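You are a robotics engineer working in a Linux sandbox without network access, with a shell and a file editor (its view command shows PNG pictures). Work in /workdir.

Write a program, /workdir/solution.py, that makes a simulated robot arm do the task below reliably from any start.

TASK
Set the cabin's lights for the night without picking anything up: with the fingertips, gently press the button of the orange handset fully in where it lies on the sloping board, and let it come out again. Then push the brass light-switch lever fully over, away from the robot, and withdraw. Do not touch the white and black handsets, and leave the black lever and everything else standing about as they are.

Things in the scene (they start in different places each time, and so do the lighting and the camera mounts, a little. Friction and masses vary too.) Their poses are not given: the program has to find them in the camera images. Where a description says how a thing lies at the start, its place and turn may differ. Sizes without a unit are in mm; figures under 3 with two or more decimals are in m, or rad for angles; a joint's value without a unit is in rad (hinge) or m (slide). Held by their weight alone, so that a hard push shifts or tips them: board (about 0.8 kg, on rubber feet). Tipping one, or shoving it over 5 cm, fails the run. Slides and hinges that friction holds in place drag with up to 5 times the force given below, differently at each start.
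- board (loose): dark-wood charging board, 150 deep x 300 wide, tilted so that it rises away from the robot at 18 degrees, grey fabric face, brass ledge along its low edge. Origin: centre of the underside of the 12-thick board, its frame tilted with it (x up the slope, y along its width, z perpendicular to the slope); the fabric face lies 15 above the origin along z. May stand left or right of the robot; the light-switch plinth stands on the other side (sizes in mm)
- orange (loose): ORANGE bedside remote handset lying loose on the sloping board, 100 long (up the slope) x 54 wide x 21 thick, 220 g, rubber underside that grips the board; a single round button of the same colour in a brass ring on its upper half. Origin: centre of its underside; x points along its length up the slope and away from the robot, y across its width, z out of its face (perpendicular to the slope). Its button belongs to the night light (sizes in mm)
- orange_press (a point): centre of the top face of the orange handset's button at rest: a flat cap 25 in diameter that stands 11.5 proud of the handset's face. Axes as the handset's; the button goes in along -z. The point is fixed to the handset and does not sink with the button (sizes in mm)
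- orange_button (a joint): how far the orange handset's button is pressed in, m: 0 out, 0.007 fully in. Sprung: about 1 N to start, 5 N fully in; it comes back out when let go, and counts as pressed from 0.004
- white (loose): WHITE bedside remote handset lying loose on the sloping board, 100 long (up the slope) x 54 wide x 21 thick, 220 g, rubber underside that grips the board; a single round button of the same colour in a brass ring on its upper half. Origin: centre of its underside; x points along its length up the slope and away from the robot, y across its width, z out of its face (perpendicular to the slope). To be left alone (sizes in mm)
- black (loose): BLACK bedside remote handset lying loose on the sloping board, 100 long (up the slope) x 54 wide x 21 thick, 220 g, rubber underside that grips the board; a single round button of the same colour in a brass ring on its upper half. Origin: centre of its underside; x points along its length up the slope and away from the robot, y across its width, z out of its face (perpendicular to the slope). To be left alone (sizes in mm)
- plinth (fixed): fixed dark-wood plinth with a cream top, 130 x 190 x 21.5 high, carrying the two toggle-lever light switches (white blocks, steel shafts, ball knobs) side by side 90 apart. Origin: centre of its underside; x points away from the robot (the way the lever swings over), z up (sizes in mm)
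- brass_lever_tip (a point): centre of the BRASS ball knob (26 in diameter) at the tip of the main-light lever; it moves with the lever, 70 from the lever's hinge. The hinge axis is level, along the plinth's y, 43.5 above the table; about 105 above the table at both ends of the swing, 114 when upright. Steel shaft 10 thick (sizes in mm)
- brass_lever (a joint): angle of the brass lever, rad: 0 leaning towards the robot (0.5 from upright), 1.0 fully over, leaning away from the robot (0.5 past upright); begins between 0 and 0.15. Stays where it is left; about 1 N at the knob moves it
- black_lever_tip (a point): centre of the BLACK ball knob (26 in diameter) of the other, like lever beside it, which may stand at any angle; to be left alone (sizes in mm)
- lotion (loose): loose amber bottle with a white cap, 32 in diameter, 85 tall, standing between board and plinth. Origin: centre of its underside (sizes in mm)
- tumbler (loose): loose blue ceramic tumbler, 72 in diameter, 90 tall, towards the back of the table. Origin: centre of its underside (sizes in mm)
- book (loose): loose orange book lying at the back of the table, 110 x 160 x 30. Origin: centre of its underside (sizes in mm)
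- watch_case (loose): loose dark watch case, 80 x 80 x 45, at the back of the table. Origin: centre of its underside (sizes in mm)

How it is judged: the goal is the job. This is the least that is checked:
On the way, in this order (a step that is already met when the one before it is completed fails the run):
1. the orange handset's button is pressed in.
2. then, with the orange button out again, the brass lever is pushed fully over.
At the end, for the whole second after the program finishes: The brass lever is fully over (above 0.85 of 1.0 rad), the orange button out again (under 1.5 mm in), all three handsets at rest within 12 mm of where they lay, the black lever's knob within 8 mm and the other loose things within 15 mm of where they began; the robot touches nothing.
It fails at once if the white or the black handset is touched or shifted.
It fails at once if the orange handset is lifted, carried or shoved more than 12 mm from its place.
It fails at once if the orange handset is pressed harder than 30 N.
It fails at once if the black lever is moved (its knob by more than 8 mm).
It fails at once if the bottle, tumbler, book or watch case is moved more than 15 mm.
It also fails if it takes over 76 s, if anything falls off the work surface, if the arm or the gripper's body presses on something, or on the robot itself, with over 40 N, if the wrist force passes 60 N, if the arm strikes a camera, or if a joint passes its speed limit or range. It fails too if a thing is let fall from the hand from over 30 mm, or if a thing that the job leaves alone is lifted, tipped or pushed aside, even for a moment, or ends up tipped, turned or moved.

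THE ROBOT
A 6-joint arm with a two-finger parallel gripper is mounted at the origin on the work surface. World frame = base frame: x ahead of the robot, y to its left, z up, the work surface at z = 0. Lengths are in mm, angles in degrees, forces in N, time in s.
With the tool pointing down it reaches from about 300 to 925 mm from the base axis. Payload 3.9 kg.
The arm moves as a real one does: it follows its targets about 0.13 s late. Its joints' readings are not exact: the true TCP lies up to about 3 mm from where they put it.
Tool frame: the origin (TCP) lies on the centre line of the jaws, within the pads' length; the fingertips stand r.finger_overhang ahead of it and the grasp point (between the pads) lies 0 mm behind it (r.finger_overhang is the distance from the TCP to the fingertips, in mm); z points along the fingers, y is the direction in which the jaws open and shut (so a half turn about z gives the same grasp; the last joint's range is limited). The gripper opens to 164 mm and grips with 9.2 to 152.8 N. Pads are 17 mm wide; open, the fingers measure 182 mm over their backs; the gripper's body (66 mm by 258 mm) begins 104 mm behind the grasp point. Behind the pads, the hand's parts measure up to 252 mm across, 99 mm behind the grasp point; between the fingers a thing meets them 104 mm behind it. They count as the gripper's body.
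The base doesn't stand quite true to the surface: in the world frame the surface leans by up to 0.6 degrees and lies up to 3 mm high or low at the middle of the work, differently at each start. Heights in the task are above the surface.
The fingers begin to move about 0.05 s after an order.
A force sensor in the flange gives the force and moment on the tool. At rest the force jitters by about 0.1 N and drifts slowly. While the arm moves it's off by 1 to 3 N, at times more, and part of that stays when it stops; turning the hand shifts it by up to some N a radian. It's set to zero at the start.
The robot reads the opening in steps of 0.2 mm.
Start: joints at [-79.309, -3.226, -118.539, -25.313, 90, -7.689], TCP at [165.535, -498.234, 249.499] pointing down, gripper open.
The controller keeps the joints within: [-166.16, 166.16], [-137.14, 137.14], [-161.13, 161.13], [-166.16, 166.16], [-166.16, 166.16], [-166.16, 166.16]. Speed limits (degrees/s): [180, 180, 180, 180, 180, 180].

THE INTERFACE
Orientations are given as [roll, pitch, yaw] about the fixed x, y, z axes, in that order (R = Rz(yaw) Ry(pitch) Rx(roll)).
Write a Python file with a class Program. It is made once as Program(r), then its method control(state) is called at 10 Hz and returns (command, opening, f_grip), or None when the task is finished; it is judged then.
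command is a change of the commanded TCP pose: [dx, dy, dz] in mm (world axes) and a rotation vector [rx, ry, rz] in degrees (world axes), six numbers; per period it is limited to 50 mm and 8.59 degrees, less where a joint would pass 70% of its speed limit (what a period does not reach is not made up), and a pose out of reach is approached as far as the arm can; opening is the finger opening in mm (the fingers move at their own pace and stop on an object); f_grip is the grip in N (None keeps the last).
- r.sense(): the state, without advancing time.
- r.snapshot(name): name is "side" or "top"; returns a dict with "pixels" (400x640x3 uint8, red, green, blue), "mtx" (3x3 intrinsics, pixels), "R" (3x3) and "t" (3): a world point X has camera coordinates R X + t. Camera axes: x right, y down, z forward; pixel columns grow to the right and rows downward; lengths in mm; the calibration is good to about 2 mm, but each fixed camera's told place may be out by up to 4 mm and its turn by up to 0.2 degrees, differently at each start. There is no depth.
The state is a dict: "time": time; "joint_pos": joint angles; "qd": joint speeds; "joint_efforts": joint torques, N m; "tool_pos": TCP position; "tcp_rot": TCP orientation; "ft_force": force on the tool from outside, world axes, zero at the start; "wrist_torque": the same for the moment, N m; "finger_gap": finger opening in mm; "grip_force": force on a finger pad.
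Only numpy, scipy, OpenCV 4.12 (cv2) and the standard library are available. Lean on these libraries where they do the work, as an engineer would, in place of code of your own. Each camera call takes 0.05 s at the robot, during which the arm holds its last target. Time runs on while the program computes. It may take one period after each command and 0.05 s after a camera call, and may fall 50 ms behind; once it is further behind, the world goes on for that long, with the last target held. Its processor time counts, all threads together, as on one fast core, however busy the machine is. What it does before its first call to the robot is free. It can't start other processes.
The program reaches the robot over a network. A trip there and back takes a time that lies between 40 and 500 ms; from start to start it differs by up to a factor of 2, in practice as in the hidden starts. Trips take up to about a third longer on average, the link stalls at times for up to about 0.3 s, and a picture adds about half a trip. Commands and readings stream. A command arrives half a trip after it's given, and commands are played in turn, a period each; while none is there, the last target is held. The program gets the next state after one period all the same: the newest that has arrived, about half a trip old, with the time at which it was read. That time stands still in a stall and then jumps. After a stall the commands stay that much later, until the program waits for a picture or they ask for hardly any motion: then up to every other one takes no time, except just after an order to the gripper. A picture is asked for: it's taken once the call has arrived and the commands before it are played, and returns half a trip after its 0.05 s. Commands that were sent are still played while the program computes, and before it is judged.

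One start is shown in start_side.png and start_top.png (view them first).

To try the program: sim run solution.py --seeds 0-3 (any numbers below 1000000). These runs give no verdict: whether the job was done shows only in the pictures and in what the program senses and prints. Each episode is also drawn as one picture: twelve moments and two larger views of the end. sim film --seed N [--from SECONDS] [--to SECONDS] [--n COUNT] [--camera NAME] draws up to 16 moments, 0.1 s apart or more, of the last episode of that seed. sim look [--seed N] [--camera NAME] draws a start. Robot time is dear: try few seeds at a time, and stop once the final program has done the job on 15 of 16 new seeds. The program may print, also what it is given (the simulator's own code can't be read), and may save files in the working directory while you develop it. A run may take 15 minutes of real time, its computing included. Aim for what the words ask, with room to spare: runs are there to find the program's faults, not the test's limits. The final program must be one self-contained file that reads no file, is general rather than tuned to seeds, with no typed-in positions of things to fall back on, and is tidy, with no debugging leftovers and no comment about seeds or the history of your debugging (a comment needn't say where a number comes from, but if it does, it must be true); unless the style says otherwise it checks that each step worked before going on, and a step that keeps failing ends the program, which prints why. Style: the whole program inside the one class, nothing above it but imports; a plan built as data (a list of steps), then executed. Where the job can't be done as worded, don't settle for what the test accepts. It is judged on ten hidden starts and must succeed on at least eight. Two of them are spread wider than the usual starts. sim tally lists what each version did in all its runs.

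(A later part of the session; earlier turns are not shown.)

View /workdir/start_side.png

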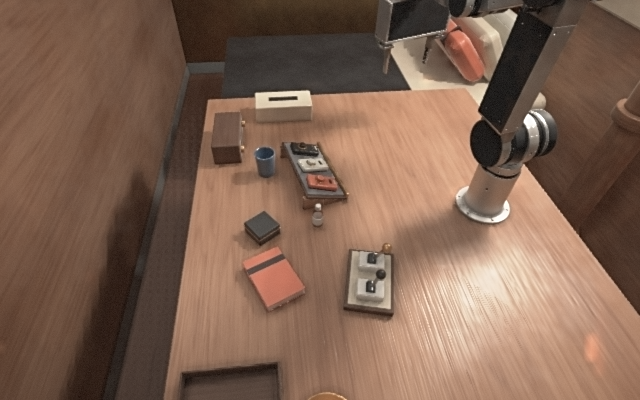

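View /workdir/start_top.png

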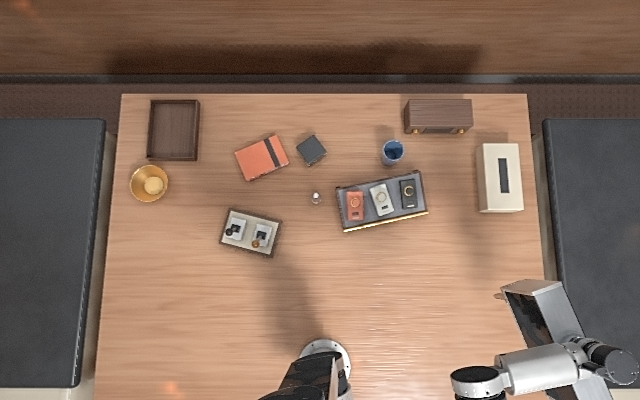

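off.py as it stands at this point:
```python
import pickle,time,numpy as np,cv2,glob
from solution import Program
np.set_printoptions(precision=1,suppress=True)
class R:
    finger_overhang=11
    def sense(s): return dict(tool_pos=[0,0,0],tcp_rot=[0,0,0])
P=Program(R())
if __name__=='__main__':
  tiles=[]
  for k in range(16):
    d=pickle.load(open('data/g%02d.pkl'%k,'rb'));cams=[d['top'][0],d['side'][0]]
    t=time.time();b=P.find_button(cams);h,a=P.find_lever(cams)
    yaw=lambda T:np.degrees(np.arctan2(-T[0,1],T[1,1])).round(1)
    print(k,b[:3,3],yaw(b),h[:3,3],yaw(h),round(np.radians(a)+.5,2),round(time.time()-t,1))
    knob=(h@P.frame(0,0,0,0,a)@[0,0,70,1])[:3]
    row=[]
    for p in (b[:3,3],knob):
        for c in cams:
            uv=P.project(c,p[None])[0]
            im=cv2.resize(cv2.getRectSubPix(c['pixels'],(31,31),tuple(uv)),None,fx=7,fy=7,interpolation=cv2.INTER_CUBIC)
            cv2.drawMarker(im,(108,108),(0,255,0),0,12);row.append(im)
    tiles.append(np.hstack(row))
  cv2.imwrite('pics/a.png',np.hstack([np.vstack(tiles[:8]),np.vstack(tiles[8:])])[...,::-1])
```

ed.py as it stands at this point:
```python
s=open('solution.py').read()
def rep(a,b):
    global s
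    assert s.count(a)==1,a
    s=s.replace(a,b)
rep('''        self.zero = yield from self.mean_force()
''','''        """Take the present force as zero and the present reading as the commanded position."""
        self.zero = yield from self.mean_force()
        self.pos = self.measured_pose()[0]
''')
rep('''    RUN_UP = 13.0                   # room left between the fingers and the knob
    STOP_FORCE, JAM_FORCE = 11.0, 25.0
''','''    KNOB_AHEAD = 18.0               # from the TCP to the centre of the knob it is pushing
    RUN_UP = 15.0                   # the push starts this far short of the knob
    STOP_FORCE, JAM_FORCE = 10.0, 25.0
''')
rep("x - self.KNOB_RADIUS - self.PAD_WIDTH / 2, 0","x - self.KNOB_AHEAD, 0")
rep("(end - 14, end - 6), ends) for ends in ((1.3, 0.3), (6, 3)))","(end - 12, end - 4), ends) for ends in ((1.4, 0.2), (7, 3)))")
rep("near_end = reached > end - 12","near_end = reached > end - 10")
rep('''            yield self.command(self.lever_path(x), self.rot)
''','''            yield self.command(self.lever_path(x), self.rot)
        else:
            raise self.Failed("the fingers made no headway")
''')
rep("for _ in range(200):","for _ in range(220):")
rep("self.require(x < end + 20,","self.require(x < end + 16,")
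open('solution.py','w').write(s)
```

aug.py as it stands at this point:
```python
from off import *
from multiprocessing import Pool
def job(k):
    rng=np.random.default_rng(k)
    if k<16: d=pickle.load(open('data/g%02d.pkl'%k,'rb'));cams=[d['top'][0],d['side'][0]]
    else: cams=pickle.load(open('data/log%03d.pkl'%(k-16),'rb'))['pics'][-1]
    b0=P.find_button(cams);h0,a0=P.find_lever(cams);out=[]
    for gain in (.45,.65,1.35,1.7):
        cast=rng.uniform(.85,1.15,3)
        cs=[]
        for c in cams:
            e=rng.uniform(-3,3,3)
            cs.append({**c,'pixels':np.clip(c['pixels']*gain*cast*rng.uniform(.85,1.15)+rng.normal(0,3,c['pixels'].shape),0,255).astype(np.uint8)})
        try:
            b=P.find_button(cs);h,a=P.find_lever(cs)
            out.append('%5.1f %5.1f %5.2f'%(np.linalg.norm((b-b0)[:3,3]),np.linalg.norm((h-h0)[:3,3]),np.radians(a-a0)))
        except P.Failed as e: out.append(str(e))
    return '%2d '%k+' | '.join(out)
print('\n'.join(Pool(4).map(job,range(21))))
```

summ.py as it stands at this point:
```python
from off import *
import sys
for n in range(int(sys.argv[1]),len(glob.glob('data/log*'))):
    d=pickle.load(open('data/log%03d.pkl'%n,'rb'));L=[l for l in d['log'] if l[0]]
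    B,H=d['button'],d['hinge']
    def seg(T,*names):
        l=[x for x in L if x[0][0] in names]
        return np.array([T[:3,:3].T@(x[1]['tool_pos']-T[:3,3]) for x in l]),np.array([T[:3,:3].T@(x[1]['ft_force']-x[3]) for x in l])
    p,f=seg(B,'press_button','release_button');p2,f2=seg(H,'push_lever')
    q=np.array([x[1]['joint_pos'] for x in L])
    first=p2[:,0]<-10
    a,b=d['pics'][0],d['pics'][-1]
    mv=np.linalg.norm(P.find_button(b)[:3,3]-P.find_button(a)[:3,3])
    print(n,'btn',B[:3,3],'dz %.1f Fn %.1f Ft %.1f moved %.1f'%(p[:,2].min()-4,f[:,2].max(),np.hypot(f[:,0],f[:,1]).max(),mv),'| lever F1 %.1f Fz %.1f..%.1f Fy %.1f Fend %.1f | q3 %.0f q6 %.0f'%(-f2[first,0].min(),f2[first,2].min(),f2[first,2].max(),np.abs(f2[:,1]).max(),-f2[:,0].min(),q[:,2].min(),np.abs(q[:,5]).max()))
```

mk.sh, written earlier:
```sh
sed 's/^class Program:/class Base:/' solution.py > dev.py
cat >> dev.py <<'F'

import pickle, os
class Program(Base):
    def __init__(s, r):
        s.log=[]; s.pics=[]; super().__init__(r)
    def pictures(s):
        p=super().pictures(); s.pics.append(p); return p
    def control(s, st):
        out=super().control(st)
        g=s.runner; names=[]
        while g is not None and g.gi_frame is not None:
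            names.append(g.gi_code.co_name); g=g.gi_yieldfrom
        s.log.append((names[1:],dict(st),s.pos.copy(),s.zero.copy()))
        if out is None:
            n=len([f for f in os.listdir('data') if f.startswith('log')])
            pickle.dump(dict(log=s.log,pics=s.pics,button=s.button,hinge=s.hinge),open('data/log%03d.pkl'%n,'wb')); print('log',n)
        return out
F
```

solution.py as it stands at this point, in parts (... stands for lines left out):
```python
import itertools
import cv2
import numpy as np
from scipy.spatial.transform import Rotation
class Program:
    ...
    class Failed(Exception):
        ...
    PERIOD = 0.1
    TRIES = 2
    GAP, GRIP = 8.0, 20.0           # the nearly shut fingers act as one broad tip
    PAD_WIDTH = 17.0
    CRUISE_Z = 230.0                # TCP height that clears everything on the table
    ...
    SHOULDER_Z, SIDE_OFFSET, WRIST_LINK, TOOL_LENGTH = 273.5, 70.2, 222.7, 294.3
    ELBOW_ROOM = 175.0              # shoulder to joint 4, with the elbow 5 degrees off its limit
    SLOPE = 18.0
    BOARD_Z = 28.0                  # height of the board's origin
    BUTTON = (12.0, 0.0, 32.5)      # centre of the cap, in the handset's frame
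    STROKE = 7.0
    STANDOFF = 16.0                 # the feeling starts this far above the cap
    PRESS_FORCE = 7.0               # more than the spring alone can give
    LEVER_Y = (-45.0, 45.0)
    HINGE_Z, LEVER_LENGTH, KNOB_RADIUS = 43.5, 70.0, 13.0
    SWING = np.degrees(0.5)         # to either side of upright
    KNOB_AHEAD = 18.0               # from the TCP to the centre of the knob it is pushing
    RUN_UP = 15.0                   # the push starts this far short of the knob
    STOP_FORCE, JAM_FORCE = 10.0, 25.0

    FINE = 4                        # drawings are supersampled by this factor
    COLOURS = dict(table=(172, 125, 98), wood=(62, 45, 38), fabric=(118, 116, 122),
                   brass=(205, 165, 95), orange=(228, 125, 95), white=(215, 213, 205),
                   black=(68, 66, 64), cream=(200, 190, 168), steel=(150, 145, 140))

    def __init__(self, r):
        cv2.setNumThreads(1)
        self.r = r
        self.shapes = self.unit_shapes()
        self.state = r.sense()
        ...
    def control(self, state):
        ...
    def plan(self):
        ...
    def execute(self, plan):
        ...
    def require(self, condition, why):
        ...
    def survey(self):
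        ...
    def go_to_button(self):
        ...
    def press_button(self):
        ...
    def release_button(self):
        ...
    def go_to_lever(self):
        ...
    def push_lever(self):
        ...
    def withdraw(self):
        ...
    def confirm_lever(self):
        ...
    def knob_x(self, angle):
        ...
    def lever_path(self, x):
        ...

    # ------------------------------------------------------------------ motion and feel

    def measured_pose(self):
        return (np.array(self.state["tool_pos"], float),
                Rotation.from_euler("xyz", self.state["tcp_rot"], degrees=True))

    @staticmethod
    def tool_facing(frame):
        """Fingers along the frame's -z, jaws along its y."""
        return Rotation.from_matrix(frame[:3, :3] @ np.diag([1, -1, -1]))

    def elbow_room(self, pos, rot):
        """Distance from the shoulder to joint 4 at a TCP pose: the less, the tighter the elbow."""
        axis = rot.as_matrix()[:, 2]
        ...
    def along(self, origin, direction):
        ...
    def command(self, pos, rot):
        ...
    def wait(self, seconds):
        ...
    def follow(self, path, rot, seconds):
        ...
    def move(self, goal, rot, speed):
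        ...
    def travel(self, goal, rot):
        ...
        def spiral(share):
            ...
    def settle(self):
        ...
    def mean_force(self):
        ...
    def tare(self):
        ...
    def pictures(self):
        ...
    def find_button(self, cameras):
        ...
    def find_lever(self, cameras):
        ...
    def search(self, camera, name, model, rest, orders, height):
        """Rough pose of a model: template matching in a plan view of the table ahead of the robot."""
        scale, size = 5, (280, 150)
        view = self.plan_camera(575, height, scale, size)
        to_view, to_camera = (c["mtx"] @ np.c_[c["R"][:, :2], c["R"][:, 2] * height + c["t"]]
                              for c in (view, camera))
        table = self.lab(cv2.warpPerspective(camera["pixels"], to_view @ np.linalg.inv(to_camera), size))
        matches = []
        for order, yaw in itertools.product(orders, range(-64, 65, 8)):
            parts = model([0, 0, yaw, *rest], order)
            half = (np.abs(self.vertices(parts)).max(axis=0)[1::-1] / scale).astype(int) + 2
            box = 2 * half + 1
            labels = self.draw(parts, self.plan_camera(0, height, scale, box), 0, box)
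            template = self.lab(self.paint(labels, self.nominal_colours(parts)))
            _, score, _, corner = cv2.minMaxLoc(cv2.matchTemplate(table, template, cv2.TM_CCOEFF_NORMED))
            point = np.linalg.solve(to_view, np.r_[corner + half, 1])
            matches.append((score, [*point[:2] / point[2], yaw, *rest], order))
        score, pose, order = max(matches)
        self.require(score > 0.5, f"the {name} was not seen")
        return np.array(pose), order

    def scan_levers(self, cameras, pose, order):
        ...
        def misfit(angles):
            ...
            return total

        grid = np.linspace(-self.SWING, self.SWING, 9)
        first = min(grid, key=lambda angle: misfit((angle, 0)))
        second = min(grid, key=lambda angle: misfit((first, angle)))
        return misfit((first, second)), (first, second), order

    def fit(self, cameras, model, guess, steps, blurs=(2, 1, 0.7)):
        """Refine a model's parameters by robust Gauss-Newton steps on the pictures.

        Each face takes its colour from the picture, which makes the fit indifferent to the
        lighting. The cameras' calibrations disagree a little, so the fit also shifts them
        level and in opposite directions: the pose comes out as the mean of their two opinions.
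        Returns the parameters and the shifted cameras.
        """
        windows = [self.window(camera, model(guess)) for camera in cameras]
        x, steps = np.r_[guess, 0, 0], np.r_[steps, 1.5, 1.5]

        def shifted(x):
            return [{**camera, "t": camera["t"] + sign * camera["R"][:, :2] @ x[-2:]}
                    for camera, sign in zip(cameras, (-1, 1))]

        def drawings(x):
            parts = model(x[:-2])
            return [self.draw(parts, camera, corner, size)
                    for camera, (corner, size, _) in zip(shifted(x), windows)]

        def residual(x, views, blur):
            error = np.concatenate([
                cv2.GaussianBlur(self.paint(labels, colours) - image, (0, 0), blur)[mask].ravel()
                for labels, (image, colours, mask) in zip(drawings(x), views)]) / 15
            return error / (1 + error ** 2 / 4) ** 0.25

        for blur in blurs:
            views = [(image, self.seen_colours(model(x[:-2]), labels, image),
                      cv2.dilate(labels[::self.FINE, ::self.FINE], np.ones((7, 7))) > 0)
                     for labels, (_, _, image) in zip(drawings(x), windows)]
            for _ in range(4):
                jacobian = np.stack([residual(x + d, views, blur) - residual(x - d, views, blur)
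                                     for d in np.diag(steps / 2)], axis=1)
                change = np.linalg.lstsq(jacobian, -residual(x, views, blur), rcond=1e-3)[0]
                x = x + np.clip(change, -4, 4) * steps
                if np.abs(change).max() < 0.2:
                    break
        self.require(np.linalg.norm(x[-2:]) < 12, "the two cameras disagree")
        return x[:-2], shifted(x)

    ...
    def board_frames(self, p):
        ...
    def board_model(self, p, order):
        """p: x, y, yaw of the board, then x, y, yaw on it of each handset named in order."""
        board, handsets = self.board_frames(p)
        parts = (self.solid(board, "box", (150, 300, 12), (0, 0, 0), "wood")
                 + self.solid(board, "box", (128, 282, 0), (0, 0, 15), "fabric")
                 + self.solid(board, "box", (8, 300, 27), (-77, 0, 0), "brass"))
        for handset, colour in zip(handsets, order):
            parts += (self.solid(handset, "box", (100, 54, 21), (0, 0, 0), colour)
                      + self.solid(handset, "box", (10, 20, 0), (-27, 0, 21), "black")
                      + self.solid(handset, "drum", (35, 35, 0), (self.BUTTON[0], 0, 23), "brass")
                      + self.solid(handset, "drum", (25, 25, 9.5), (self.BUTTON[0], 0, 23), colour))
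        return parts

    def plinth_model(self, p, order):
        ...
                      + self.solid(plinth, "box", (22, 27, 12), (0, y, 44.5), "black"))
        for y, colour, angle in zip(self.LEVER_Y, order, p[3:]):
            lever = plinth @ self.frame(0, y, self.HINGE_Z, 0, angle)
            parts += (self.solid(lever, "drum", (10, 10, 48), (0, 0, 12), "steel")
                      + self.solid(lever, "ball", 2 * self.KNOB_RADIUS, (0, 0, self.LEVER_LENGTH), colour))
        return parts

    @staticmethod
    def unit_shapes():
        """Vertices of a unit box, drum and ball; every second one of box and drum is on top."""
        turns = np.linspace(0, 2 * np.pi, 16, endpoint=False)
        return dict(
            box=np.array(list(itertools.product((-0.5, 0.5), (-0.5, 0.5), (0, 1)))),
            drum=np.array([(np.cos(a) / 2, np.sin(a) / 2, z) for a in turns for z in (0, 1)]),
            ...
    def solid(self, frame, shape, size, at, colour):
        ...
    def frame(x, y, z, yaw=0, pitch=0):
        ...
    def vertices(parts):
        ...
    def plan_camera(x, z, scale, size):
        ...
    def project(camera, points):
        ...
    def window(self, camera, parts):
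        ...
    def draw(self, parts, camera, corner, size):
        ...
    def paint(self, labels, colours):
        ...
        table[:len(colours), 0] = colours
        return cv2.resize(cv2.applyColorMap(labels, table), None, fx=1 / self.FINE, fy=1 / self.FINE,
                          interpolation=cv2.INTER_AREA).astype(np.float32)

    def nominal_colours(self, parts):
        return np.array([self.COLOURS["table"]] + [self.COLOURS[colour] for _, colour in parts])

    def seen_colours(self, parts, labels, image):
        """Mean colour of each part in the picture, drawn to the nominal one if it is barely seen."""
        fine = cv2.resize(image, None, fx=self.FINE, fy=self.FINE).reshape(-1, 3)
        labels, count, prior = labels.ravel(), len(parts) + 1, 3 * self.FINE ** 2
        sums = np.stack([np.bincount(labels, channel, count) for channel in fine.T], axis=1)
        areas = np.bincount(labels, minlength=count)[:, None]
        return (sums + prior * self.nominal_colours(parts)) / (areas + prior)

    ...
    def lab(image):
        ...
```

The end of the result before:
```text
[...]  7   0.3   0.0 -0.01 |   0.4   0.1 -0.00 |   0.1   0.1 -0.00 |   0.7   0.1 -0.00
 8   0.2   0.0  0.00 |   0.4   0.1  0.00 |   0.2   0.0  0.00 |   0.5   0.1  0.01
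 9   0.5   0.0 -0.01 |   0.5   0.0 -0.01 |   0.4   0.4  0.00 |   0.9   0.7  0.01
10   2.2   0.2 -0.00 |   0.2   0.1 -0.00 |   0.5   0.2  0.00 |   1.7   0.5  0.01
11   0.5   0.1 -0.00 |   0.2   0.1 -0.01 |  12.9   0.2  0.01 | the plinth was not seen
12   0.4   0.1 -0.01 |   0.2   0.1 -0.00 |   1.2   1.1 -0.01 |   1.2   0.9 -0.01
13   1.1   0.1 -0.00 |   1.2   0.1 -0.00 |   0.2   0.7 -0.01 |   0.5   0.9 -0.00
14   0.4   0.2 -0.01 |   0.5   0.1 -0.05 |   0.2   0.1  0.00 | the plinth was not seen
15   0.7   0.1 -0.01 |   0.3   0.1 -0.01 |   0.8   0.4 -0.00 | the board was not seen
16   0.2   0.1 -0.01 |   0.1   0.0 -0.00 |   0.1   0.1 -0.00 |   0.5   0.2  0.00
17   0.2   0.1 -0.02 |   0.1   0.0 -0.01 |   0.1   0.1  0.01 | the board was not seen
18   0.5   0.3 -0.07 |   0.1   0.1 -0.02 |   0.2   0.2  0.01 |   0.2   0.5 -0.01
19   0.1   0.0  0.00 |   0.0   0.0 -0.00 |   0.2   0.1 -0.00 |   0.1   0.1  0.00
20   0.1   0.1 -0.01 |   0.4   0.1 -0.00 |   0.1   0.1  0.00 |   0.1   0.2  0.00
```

```bash
cd /workdir; cat > dbg.py <<'E'
from off import *
import itertools
k=11;rng=np.random.default_rng(k)
d=pickle.load(open('data/g%02d.pkl'%k,'rb'));cams=[d['top'][0],d['side'][0]]
rows=[]
for gain in (.45,.65,1.35):
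    cast=rng.uniform(.85,1.15,3);cs=[]
    for c in cams:
        e=rng.uniform(-3,3,3)
        cs.append({**c,'pixels':np.clip(c['pixels']*gain*cast*rng.uniform(.85,1.15)+rng.normal(0,3,c['pixels'].shape),0,255).astype(np.uint8)})
    g,o=P.search(cs[0],'b',P.board_model,[0,-92,0,0,0,0,0,92,0],list(itertools.permutations(("orange", "white", "black"))),50)
    p,al=P.fit(cs,lambda p:P.board_model(p,o),g,[1.5, 1.5, 1] + [1.5, 1.5, 2] * 3)
    print(g[:3],o,p,al[0]['t']-cs[0]['t'])
    row=[]
    for c in al:
        parts=P.board_model(p,o);lo,sz,im=P.window(c,parts);l=P.draw(parts,c,lo,sz)
        row+=[cv2.resize(x,(400,400)) for x in (im,P.paint(l,P.seen_colours(parts,l,im)))]
    rows.append(np.hstack(row))
cv2.imwrite('pics/a.png',np.vstack(rows)[...,::-1].astype(np.uint8))
E
python3 dbg.py
```

View /workdir/pics/a.png

```text
[462.5 122.5  -8. ] ('black', 'white', 'orange') [468.4 122.5  -9.2   0.6 -96.9  11.5   2.6  -5.2   4.2   1.8  94.7   4.3] [ 1.3  4.9 -0.7]
[462.5 122.5  -8. ] ('black', 'white', 'orange') [468.5 122.3  -9.2   0.1 -97.   11.4   2.5  -5.    4.1   2.   95.1   4. ] [ 1.4  4.9 -0.7]
[457.5 117.5  -8. ] ('black', 'white', 'orange') [463.3 122.9  -9.1  -1.4 -97.4  10.   12.3  -3.3   4.5   6.   82.6   4.4] [ 2.3  1.  -0.2]
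```

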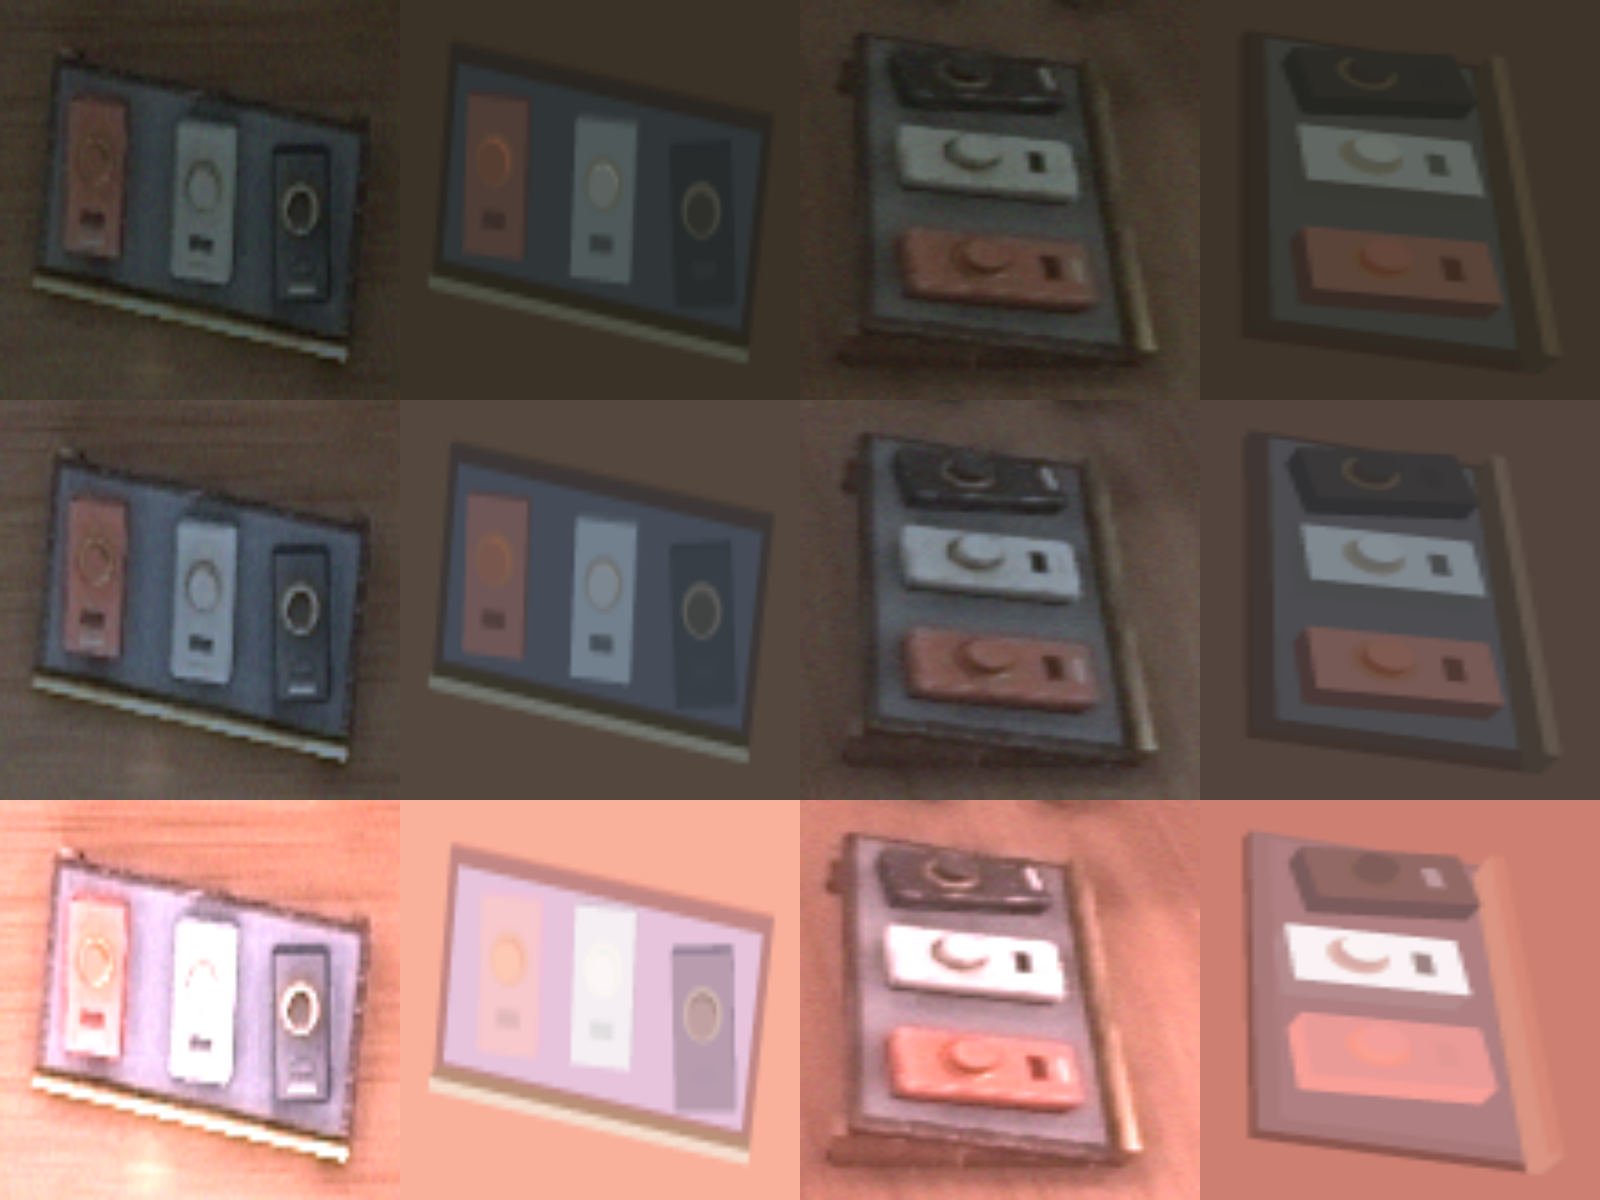

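```bash
cd /workdir; cat > ed.py <<'E'
s=open('solution.py').read()
def rep(a,b):
    global s
    assert s.count(a)==1,a
    s=s.replace(a,b)
rep("blurs=(2, 1, 0.7)):","blurs=(3, 2, 1.5, 1, 0.7)):")
rep("self.seen_colours(model(x[:-2]), labels, image),","self.seen_colours(model(x[:-2]), labels, image, pooled=blur > 1),")
i=s.index("    def seen_colours");j=s.index("    @staticmethod\n    def lab")
s=s[:i]+'''    def seen_colours(self, parts, labels, image, pooled):
        """Mean colour of each part in the picture, drawn to the nominal one if it is barely seen.

        Pooled, parts of the same material share one colour, which is safer while the fit is rough.
        """
        fine = cv2.resize(image, None, fx=self.FINE, fy=self.FINE).reshape(-1, 3)
        nominal, prior = self.nominal_colours(parts), 3 * self.FINE ** 2
        labels, count = labels.ravel(), len(nominal)
        sums = np.stack([np.bincount(labels, channel, count) for channel in fine.T], axis=1)
        areas = np.bincount(labels, minlength=count)[:, None]
        share = (nominal[:, None] == nominal).all(axis=2) if pooled else np.eye(count)
        return (share @ sums + prior * nominal) / (share @ areas + prior)

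'''+s[j:]
rep("score > 0.5","score > 0.45")
open('solution.py','w').write(s)
E
python3 ed.py; export OPENBLAS_NUM_THREADS=1; python3 aug.py; python3 off.py
```

```text
 0   0.6   0.1 -0.00 |   0.3   0.1  0.00 |   0.4   0.1  0.00 |  15.1   0.3  0.02
 1   0.4   0.1 -0.06 |   0.1   0.0 -0.02 |   0.5   0.4  0.01 |   1.0   0.8  0.00
 2   0.3   0.0 -0.00 |   0.1   0.1 -0.00 |   0.1   0.0  0.00 |   0.8   0.1  0.01
 3   0.5   0.0 -0.00 |   0.2   0.0 -0.00 |   0.2   0.1 -0.00 | the two cameras disagree
 4   0.1   0.1 -0.01 |   0.1   0.1 -0.01 |   1.8   0.1  0.00 |   2.0   0.2  0.00
 5   0.6   0.1 -0.06 |   0.2   0.1 -0.01 |   0.3   0.5 -0.00 |   0.3   0.5 -0.00
 6   0.5   0.3 -0.09 |   0.2   0.2 -0.06 |   1.3   0.3  0.00 |   0.9   0.6  0.01
 7   0.3   0.0 -0.00 |   0.6   0.1  0.01 |   0.3   0.1  0.00 |   1.2   0.2  0.00
 8   0.2   0.0  0.00 |   0.1   0.0  0.00 |   0.1   0.1  0.00 |  19.7   0.1  0.01
 9   0.4   0.1 -0.01 |   0.2   0.0 -0.01 |   0.4   0.3  0.00 |   0.8   0.7  0.01
10   0.4   0.3 -0.00 |   0.1   0.2 -0.00 |   0.1   0.2 -0.00 |   3.7   0.5  0.01
11   0.5   0.2 -0.01 |   0.2   0.2 -0.00 |  15.5   0.1  0.01 |  38.8   0.4  0.01
12   1.0   0.1 -0.01 |   0.6   0.1 -0.00 |   0.4   1.1 -0.00 |   0.4   0.9 -0.00
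13  11.3   0.1 -0.00 |  11.0   0.1 -0.00 |   1.7   0.7 -0.01 |   1.5   1.0 -0.01
14   0.2   0.4 -0.02 |   0.5   0.0 -0.05 |   0.2   0.2  0.00 |  16.7 359.9  0.22
15   2.5   0.1 -0.00 |   2.2   0.1 -0.01 |   1.1   0.5 -0.00 | the board was not seen
16   0.9   0.1 -0.01 |   0.9   0.0 -0.00 |   0.8   0.1 -0.00 |   6.0   0.3  0.00
17   0.2   0.1 -0.02 |   0.1   0.2 -0.00 |   0.1   0.1  0.01 | the plinth was not seen
18   1.0   0.3 -0.11 |   0.4   0.2 -0.02 |   1.2   0.2  0.00 |   1.0   0.4 -0.01
19   0.3   0.0  0.00 |   0.2   0.0  0.00 |   0.1   0.1 -0.00 |   0.1   0.1  0.00
20   0.4   0.1 -0.01 |   0.4   0.1 -0.00 |   0.3   0.1  0.00 |   1.0   0.2  0.01
0 [505.4 274.3  79.5] -9.2 [ 432.4 -189.9   43.5] -18.3 0.06 2.0
1 [ 456.2 -349.6   77.6] -20.1 [548.6 118.3  43.5] -31.3 0.12 1.8
2 [569.8 175.1  77.6] 5.8 [539.7 -90.3  43.5] -10.1 0.03 1.8
3 [ 422.8 -217.3   77.4] -1.5 [488.3 219.8  43.5] -7.8 0.06 1.5
4 [509.7 180.9  77.6] 8.4 [525.2 -93.8  43.5] -11.7 0.09 1.8
5 [ 481.2 -177.6   77.2] 0.3 [633.5 152.6  43.5] 1.4 0.13 1.6
6 [584.9  97.   76.5] -34.5 [ 637.5 -331.7   43.5] -19.3 0.1 1.9
7 [ 592.5 -314.    77.9] 10.9 [474.7 137.8  43.5] -9.8 0.07 1.7
8 [390.9 256.4  77.4] 7.2 [ 577.3 -236.    43.5] -1.2 0.03 1.8
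9 [ 580.1 -284.7   78.2] -32.5 [575.2 234.   43.5] 3.9 0.1 1.7
10 [614.4 288.5  77.6] 11.7 [ 504.7 -207.5   43.5] 18.8 0.06 1.9
11 [482.6 217.3  77.5] -5.4 [ 452.6 -197.7   43.5] -36.2 0.07 1.7
12 [ 487.6 -146.5   77.1] 4.9 [592.2 174.6  43.5] -6.0 0.12 1.7
13 [ 432.3 -284.3   74.6] -37.4 [556.6 303.   43.5] -26.6 0.12 1.9
14 [ 544.7 -181.2   76.9] 29.5 [493.9 153.8  43.5] 10.7 0.14 1.7
15 [574.3 295.1  76.5] 17.8 [ 465.8 -181.8   43.5] -1.3 0.06 2.0
```

```bash
cd /workdir; cat > dbg.py <<'E'
from off import *
import itertools
rows=[]
for k in (6,13,0):
  d=pickle.load(open('data/g%02d.pkl'%k,'rb'));cs=[d['top'][0],d['side'][0]]
  g,o=P.search(cs[0],'b',P.board_model,[0,-92,0,0,0,0,0,92,0],list(itertools.permutations(("orange", "white", "black"))),50)
  print(g[:3],o)
  B=(3,2,1.5,1,.7)
  for n in range(1,6):
    p,al=P.fit(cs,lambda p:P.board_model(p,o),g,[1.5, 1.5, 1] + [1.5, 1.5, 2] * 3,B[:n])
    print(p,al[0]['t']-cs[0]['t'])
    if n not in (1,5) or k==0: continue
    row=[]
    for c in al:
        parts=P.board_model(p,o);lo,sz,im=P.window(c,parts);l=P.draw(parts,c,lo,sz)
        row+=[cv2.resize(x,(450,400)) for x in (im,P.paint(l,P.seen_colours(parts,l,im,n==1)))]
    rows.append(np.hstack(row))
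cv2.imwrite('pics/a.png',np.vstack(rows)[...,::-1].astype(np.uint8))
E
python3 dbg.py
```

View /workdir/pics/a.png

```text
[587.5 107.5 -24. ] ('white', 'orange', 'black')
[ 593.2  107.7  -23.5   -4.6 -114.   -11.1   -3.1  -11.    -8.2    9.3
  100.3    6.1] [-4.3 -0.3  0. ]
[ 600.8  120.9  -22.8   -7.2 -130.   -11.3   -3.7  -25.6  -13.     5.3
   89.3   -2.1] [-5.7 -3.   0.5]
[ 606.   131.3  -23.1   -6.7 -140.3  -11.    -3.   -37.2  -12.4    3.4
   79.1   -8. ] [-6.1 -4.   0.6]
[ 606.9  133.   -24.    -3.8 -142.   -10.8   -1.9  -39.7  -11.     1.9
   73.2   -2.3] [-6.2 -4.1  0.7]
[ 606.7  134.1  -24.5   -1.8 -142.8   -9.7   -1.   -40.6  -10.5    1.6
   69.     1.7] [-6.4 -4.2  0.7]
[ 487.5 -207.5  -32. ] ('orange', 'white', 'black')
[ 492.7 -199.6  -31.3   -2.3 -101.7   -8.2   -1.7   -4.1   -1.7    6.1
   82.    -8.5] [-4.  -2.2  0.3]
[ 490.5 -202.   -30.2   -7.9  -98.1   -7.5    0.2   -3.9   -0.1    7.5
   87.2   -3.1] [-3.3 -2.6  0.4]
[ 490.2 -201.4  -30.5   -7.   -98.    -5.4    1.3   -4.1    1.4    4.6
   86.    -5.8] [-2.4 -2.5  0.4]
[ 488.9 -204.7  -29.4   -7.4  -94.6   -8.3    1.8    0.4    1.     4.6
   88.8   -5.1] [-1.6 -2.4  0.3]
[ 488.6 -205.   -29.3   -7.3  -94.9   -8.6    2.1    0.8    0.5    3.4
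   88.4   -3.8] [-1.1 -2.6  0.4]
[502.5 272.5 -16. ] ('black', 'orange', 'white')
[501.5 276.8 -16.    6.4 -90.3 -15.7   6.   -6.4   8.6   8.4  83.    7.2] [-3.3 -2.1  0.4]
[503.  279.5 -16.2   8.2 -95.2 -17.3   5.4  -9.4   6.5   6.3  80.3   6.9] [-4.  -2.1  0.4]
[503.2 279.1 -16.2   6.7 -96.5 -12.    4.8  -8.9   6.5   5.9  80.7   7.3] [-4.  -2.   0.4]
[502.  276.2 -16.5   6.6 -96.2  -9.7   6.7  -3.3   7.4   7.   85.    7.8] [-1.  -1.2  0.2]
[500.6 274.9 -16.4   7.4 -94.7  -9.7   8.6  -0.8   7.6   8.9  87.1   8.2] [-0.  -0.9  0.2]
```

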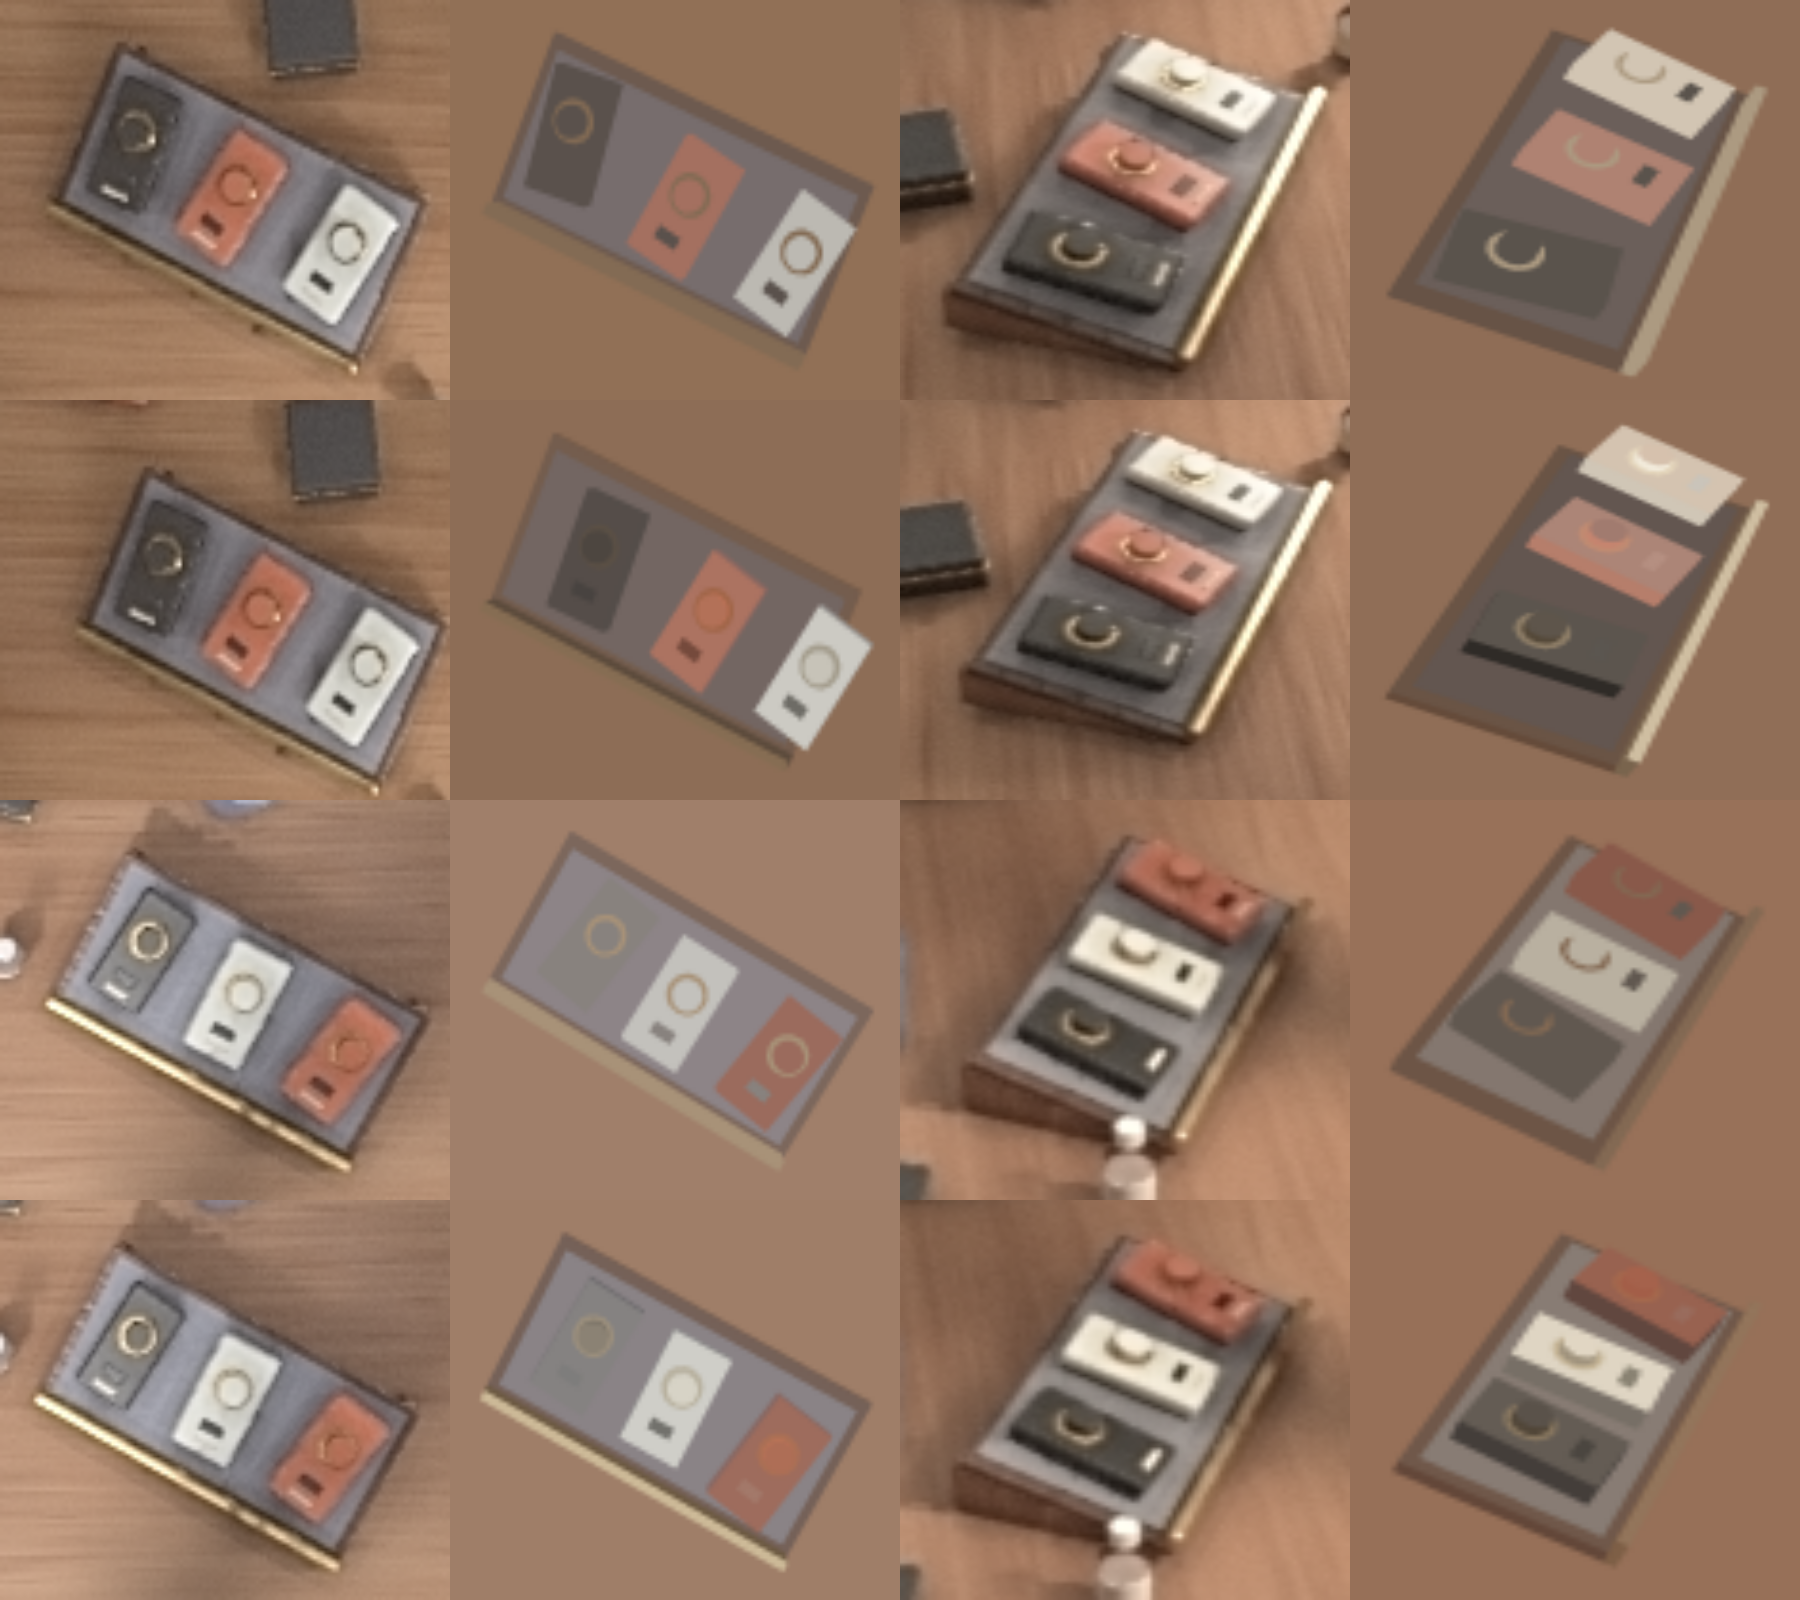

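```bash
cd /workdir; cat > ed.py <<'E'
s=open('solution.py').read()
def rep(a,b):
    global s
    assert s.count(a)==1,a
    s=s.replace(a,b)
rep('''        parts = (self.solid(board, "box", (150, 300, 12), (0, 0, 0), "wood")
''','''        [(underside, _)] = self.solid(board, "box", (150, 296, 0), (0, 0, 0), "stand")
        parts = ([(np.vstack([underside, underside * (1, 1, 0)]), "stand")]
                 + self.solid(board, "box", (150, 300, 12), (0, 0, 0), "wood")
''')
rep('''steel=(150, 145, 140))''','''steel=(150, 145, 140),
                   stand=(105, 68, 52))
    # Colour differences are judged as lightness, red-green and yellow-blue; shadows upset the first.
    OPPONENTS = np.array([[0.15, 0.15, 0.15], [1.0, -1.0, 0.0], [0.4, 0.4, -0.8]])''')
rep('''(0, 0), blur)[mask].ravel()
                for labels, (image, colours, mask) in zip(drawings(x), views)]) / 15
''','''(0, 0), blur)[mask]
                for labels, (image, colours, mask) in zip(drawings(x), views)])
            error = (error @ self.OPPONENTS.T).ravel() / 8
''')
rep("score > 0.45","score > 0.5")
rep("blurs=(3, 2, 1.5, 1, 0.7)","blurs=(2, 1.5, 1, 0.7)")
open('solution.py','w').write(s)
E
python3 ed.py; cat > conv.py <<'E'
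from off import *
import itertools
from multiprocessing import Pool
def job(k):
    rng=np.random.default_rng(k)
    d=pickle.load(open('data/g%02d.pkl'%k,'rb'));cs=[d['top'][0],d['side'][0]]
    g,o=P.search(cs[0],'b',P.board_model,[0,-92,0,0,0,0,0,92,0],list(itertools.permutations(("orange", "white", "black"))),50)
    out=[]
    for i in range(7):
        gg=g.copy()
        if i: gg[:3]+=rng.uniform(-1,1,3)*[8,8,4]
        p,al=P.fit(cs,lambda p:P.board_model(p,o),gg,[1.5, 1.5, 1] + [1.5, 1.5, 2] * 3)
        out.append((P.board_frames(p)[1][o.index('orange')]@P.frame(*P.BUTTON))[:3,3])
        if not i:p0=p;sh=cs[0]['R'].T@(al[0]['t']-cs[0]['t'])
    return f'{k} {out[0]} {np.linalg.norm(np.array(out)-out[0],axis=1)[1:]} {p0[3:].round()} {sh[:2]}'
np.set_printoptions(linewidth=200)
print('\n'.join(Pool(4).map(job,range(16))))
E
export OPENBLAS_NUM_THREADS=1; python3 conv.py; python3 aug.py
```

```text
0 [505.4 274.2  78.6] [0.2 0.2 0.1 0.3 0.3 0.1] [  5. -92.  -9.   6.   2.   8.   6.  89.   8.] [0.8 0.4]
1 [ 455.4 -351.9   78. ] [0.2 0.1 0.3 0.1 0.1 0.2] [  4. -88.  -2.   3.   1.  -6.   5.  87.  11.] [-0.7  2.4]
2 [569.6 175.6  78.5] [0.2 0.2 0.4 0.1 0.1 0.2] [  5. -93.   9.   5.  -2.  -1.   4.  90.  -4.] [-0.3 -1.7]
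3 [ 422.5 -217.3   77.9] [0.3 0.1 0.1 0.4 0.1 0.1] [  3. -96.  -1.   2.   2. -11.   5.  94.  -4.] [-1.1 -4. ]
4 [510.  181.5  79. ] [0.2 0.2 0.2 0.  0.1 0. ] [  4. -88.   6.   7.   6.  -1.   6.  88.  10.] [-0.2 -0.4]
5 [ 481.7 -181.    77.4] [0.1 0.1 0.  0.1 0.1 0.1] [  3. -87.  -2.   4.   3.   2.   2.  95.  -1.] [-2.4 -0.7]
6 [589.9 104.5  77.9] [0.1 0.  0.  0.1 0.1 0.1] [   3. -103.   -9.    3.    1.  -10.    3.   98.   -2.] [ 0.1 -0.2]
7 [ 592.  -316.5   77.8] [0.2 0.6 0.2 0.1 0.2 0.2] [  3. -96.  -6.   3.  -1.  -7.   3.  94.  10.] [-1.6 -0.6]
8 [390.7 256.3  78.3] [0.1 0.3 0.2 0.2 0.5 0.2] [  5. -96.  -5.   5.   3.  -6.   3.  92.   9.] [1.1 0.7]
9 [ 579.6 -285.8   78.2] [0.4 0.3 0.1 0.1 0.2 0.2] [  4. -93.  -4.   4.   6. -10.   4.  89.  -3.] [ 0.7 -5. ]
10 [614.5 288.4  78.3] [0.2 0.  0.2 0.3 0.2 0.2] [  4. -91.  -5.   5.   3.   2.   5.  87.  -7.] [-1.5 -1. ]
11 [482.7 217.7  78.1] [0.1 0.1 0.1 0.1 0.1 0.1] [  3. -94.  11.   5.  -3.   4.   4.  98.   4.] [-5.  -1.6]
12 [ 487.9 -149.7   77. ] [0.1 0.1 0.1 0.2 0.2 0.1] [  1. -95.  -0.   0.   2.  -8.   1.  89.   4.] [-2.1  4.5]
13 [ 437.5 -294.3   77.8] [0.4 0.2 0.1 0.1 0.1 0. ] [  3. -97.  -9.   3.   4.   1.   3.  94.  -3.] [2.8 1.9]
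14 [ 545.4 -182.9   76.9] [0.2 0.3 0.1 0.1 0.3 0.1] [  1. -88.   1.   1.   3.  -4.   0. 102.   4.] [-2.3  2.8]
15 [574.9 294.4  76.7] [0.2 0.3 0.1 0.3 0.2 0.4] [ -1. -88.  -2.  -1.  -5.   1.  -1.  92.  -1.] [-0.9 -0.5]
 0   0.8   0.1 -0.00 |   0.7   0.2  0.00 |   0.7   0.2  0.01 |   1.4   0.3  0.02
 1   0.4   0.3 -0.01 |   0.5   0.6  0.00 |   1.0   0.2  0.02 |   0.7   0.1  0.02
 2   0.6   0.1 -0.00 |   0.1   0.1 -0.00 |   0.7   0.0  0.00 |   2.2   0.1  0.01
 3   1.2   0.1 -0.00 |   0.6   0.1  0.00 |   0.5   0.0  0.00 |   0.7   0.3  0.01
 4   0.2   0.0 -0.01 |   0.6   0.1 -0.00 |   1.6   0.3  0.02 |   1.5   0.1  0.02
 5   0.3   0.1 -0.02 |   1.1   0.5  0.00 |   1.0   0.0  0.01 |   1.9   0.3  0.00
 6   0.6   0.8 -0.02 |   0.8   0.4 -0.01 |   0.1   0.7 -0.00 |   0.5   0.9  0.00
 7   0.2   0.1 -0.00 |   0.5   0.1 -0.00 |   0.8   0.1 -0.00 |   0.4   0.2 -0.00
 8   0.5   0.1  0.00 |   0.4   0.1 -0.00 |   0.3   0.1  0.00 |   1.4   0.1  0.01
 9   0.3   0.2 -0.01 |   0.3   0.2 -0.01 |   0.6   0.4  0.02 |   2.2   0.3  0.02
10   0.4   0.2 -0.01 |   0.2   0.3 -0.00 |   0.6   0.1  0.01 |   1.7   0.2  0.02
11   0.2   0.2 -0.01 |   0.4   0.2 -0.01 |   2.9   0.1  0.01 | the plinth was not seen
12   0.2   0.6  0.01 |   0.5   0.6  0.01 |   2.7   0.5  0.01 |   3.6   0.3  0.01
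13   0.5   0.1 -0.00 |   0.5   0.3 -0.00 |   0.4   0.2  0.00 |   0.3   0.1 -0.00
14   0.4   0.5 -0.03 |   0.4   0.1 -0.01 |   0.4   0.1  0.01 | the plinth was not seen
15   0.4   0.2 -0.01 |   0.5   0.4  0.00 |   2.1   0.1  0.01 | the board was not seen
16   0.8   0.1 -0.01 |   0.7   0.1 -0.00 |   0.4   0.0  0.01 |   2.0   0.1  0.00
17   0.2   0.2 -0.01 |   0.4   0.5 -0.01 |   0.4   0.1  0.00 | the board was not seen
18   0.3   1.1  0.00 |   0.3   0.0 -0.03 |   0.4   0.7  0.00 |   0.7   0.8 -0.00
19   1.0   0.1  0.00 |   0.5   0.0  0.00 |   0.8   0.1 -0.01 |   0.7   0.0 -0.00
20   0.5   0.2 -0.00 |   0.3   0.1  0.01 |   0.7   0.1 -0.00 |   0.5   0.1  0.01
```

```bash
cd /workdir; export OPENBLAS_NUM_THREADS=1; python3 off.py | cut -c1-90; sh mk.sh; sim run dev.py --seeds 100-103; python3 summ.py 5; sim tally
```

```text
0 [505.4 274.2  78.6] -9.1 [ 432.4 -189.6   43.5] -18.3 0.05 1.7
1 [ 455.4 -351.9   78. ] -20.0 [548.9 117.8  43.5] -31.2 0.09 1.5
2 [569.6 175.6  78.5] 5.7 [539.7 -90.   43.5] -10.1 0.03 1.5
3 [ 422.5 -217.3   77.9] -1.6 [488.3 219.8  43.5] -7.8 0.05 1.3
4 [510.  181.5  79. ] 8.7 [525.2 -93.8  43.5] -11.7 0.09 1.5
5 [ 481.7 -181.    77.4] -0.3 [634.  152.3  43.5] 1.3 0.12 1.4
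6 [589.9 104.5  77.9] -34.6 [ 637.8 -329.9   43.5] -19.4 0.1 1.8
7 [ 592.  -316.5   77.8] 10.1 [474.5 137.8  43.5] -9.9 0.08 1.4
8 [390.7 256.3  78.3] 7.2 [ 577.3 -235.9   43.5] -1.3 0.03 1.7
9 [ 579.6 -285.8   78.2] -32.4 [575.7 234.1  43.5] 4.0 0.08 1.6
10 [614.5 288.4  78.3] 11.6 [ 505.  -207.2   43.5] 18.7 0.04 1.6
11 [482.7 217.7  78.1] -5.6 [ 452.5 -197.5   43.5] -36.0 0.07 1.5
12 [ 487.9 -149.7   77. ] 3.9 [592.5 174.1  43.5] -5.9 0.11 1.5
13 [ 437.5 -294.3   77.8] -37.8 [557.2 302.8  43.5] -26.7 0.11 1.6
14 [ 545.4 -182.9   76.9] 29.0 [494.4 153.9  43.5] 10.8 0.12 1.5
15 [574.9 294.4  76.7] 17.8 [ 466.2 -181.8   43.5] -1.0 0.04 1.7
seed 100: ran (43.81 s, 2.37 s of it while the program computed)
  peaks (forces smoothed over 0.04 s; joint_speed as a share of its limit): {'wrist_N': 25.51, 'joint_speed': 0.33}
  printed:
    Button: bottomed at 7.8 N after giving way for 5.9 mm.
    Button: follows the fingers out with 2.0 N.
    Lever: stopped -0.7 mm from the expected end at 10.7 N.
    Lever: seen at 1.01 rad.
    Done: button pressed and out again, brass lever over.
    log 8
seed 101: ran (38.57 s, 2.02 s of it while the program computed)
  peaks (forces smoothed over 0.04 s; joint_speed as a share of its limit): {'wrist_N': 26.23, 'joint_speed': 0.33}
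  printed:
    Button: bottomed at 7.6 N after giving way for 5.2 mm.
    Button: follows the fingers out with 1.9 N.
    Lever: stopped -2.5 mm from the expected end at 11.9 N.
    Lever: seen at 0.97 rad.
    Done: button pressed and out again, brass lever over.
    log 6
seed 102: ran (36.83 s, 2.02 s of it while the program computed)
  peaks (forces smoothed over 0.04 s; joint_speed as a share of its limit): {'wrist_N': 26.52, 'joint_speed': 0.28}
  printed:
    Button: bottomed at 7.5 N after giving way for 6.5 mm.
    Button: follows the fingers out with 1.3 N.
    Lever: stopped -3.2 mm from the expected end at 10.9 N.
    Lever: seen at 0.99 rad.
    Done: button pressed and out again, brass lever over.
    log 5
seed 103: ran (38.82 s, 1.91 s of it while the program computed)
  peaks (forces smoothed over 0.04 s; joint_speed as a share of its limit): {'wrist_N': 23.56, 'joint_speed': 0.33}
  printed:
    Button: bottomed at 7.6 N after giving way for 7.0 mm.
    Button: follows the fingers out with 2.0 N.
    Lever: stopped -1.7 mm from the expected end at 12.8 N.
    Lever: seen at 0.98 rad.
    Done: button pressed and out again, brass lever over.
    log 7
seed 100 drawn, picture: /workdir/pics/film_25_100.png
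seed 101 drawn, picture: /workdir/pics/film_25_101.png
seed 102 drawn, picture: /workdir/pics/film_25_102.png
seed 103 drawn, picture: /workdir/pics/film_25_103.png
4 run
5 btn [558.8 179.6  77.7] dz 2.3 Fn 10.4 Ft 4.1 moved 0.0 | lever F1 5.1 Fz -4.4..4.2 Fy 1.2 Fend 17.6 | q3 -144 q6 9
6 btn [ 603.4 -296.7   78. ] dz 2.5 Fn 11.9 Ft 3.7 moved 0.2 | lever F1 3.2 Fz -3.0..2.5 Fy 1.4 Fend 13.8 | q3 -126 q6 55
7 btn [450.4  -4.9  78.5] dz -1.2 Fn 10.6 Ft 2.5 moved 0.5 | lever F1 3.1 Fz -2.0..2.4 Fy 1.3 Fend 17.2 | q3 -155 q6 13
8 btn [492.6 349.1  77.4] dz 2.3 Fn 11.5 Ft 4.4 moved 0.2 | lever F1 3.0 Fz -2.6..2.0 Fy 9.7 Fend 15.5 | q3 -129 q6 59
version 1, grab.py: 1 runs, on seeds 0; peak wrist force 0 N, highest fall 0 mm, largest shift of a thing to be left alone 0 mm
version 2, grab.py: 15 runs, on seeds 1-15; peak wrist force 0 N, highest fall 0 mm, largest shift of a thing to be left alone 0 mm
version 3, dev.py: 1 runs, on seeds 0; peak wrist force 20 N, highest fall 0 mm, largest shift of a thing to be left alone 0 mm
version 4, dev.py: 4 runs, on seeds 3,6,8,11; peak wrist force 26 N, highest fall 0 mm, largest shift of a thing to be left alone 0 mm
version 5, dev.py: 4 runs, on seeds 100-103; peak wrist force 26 N, highest fall 0 mm, largest shift of a thing to be left alone 0 mm
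The program as it stands hasn't run.
```

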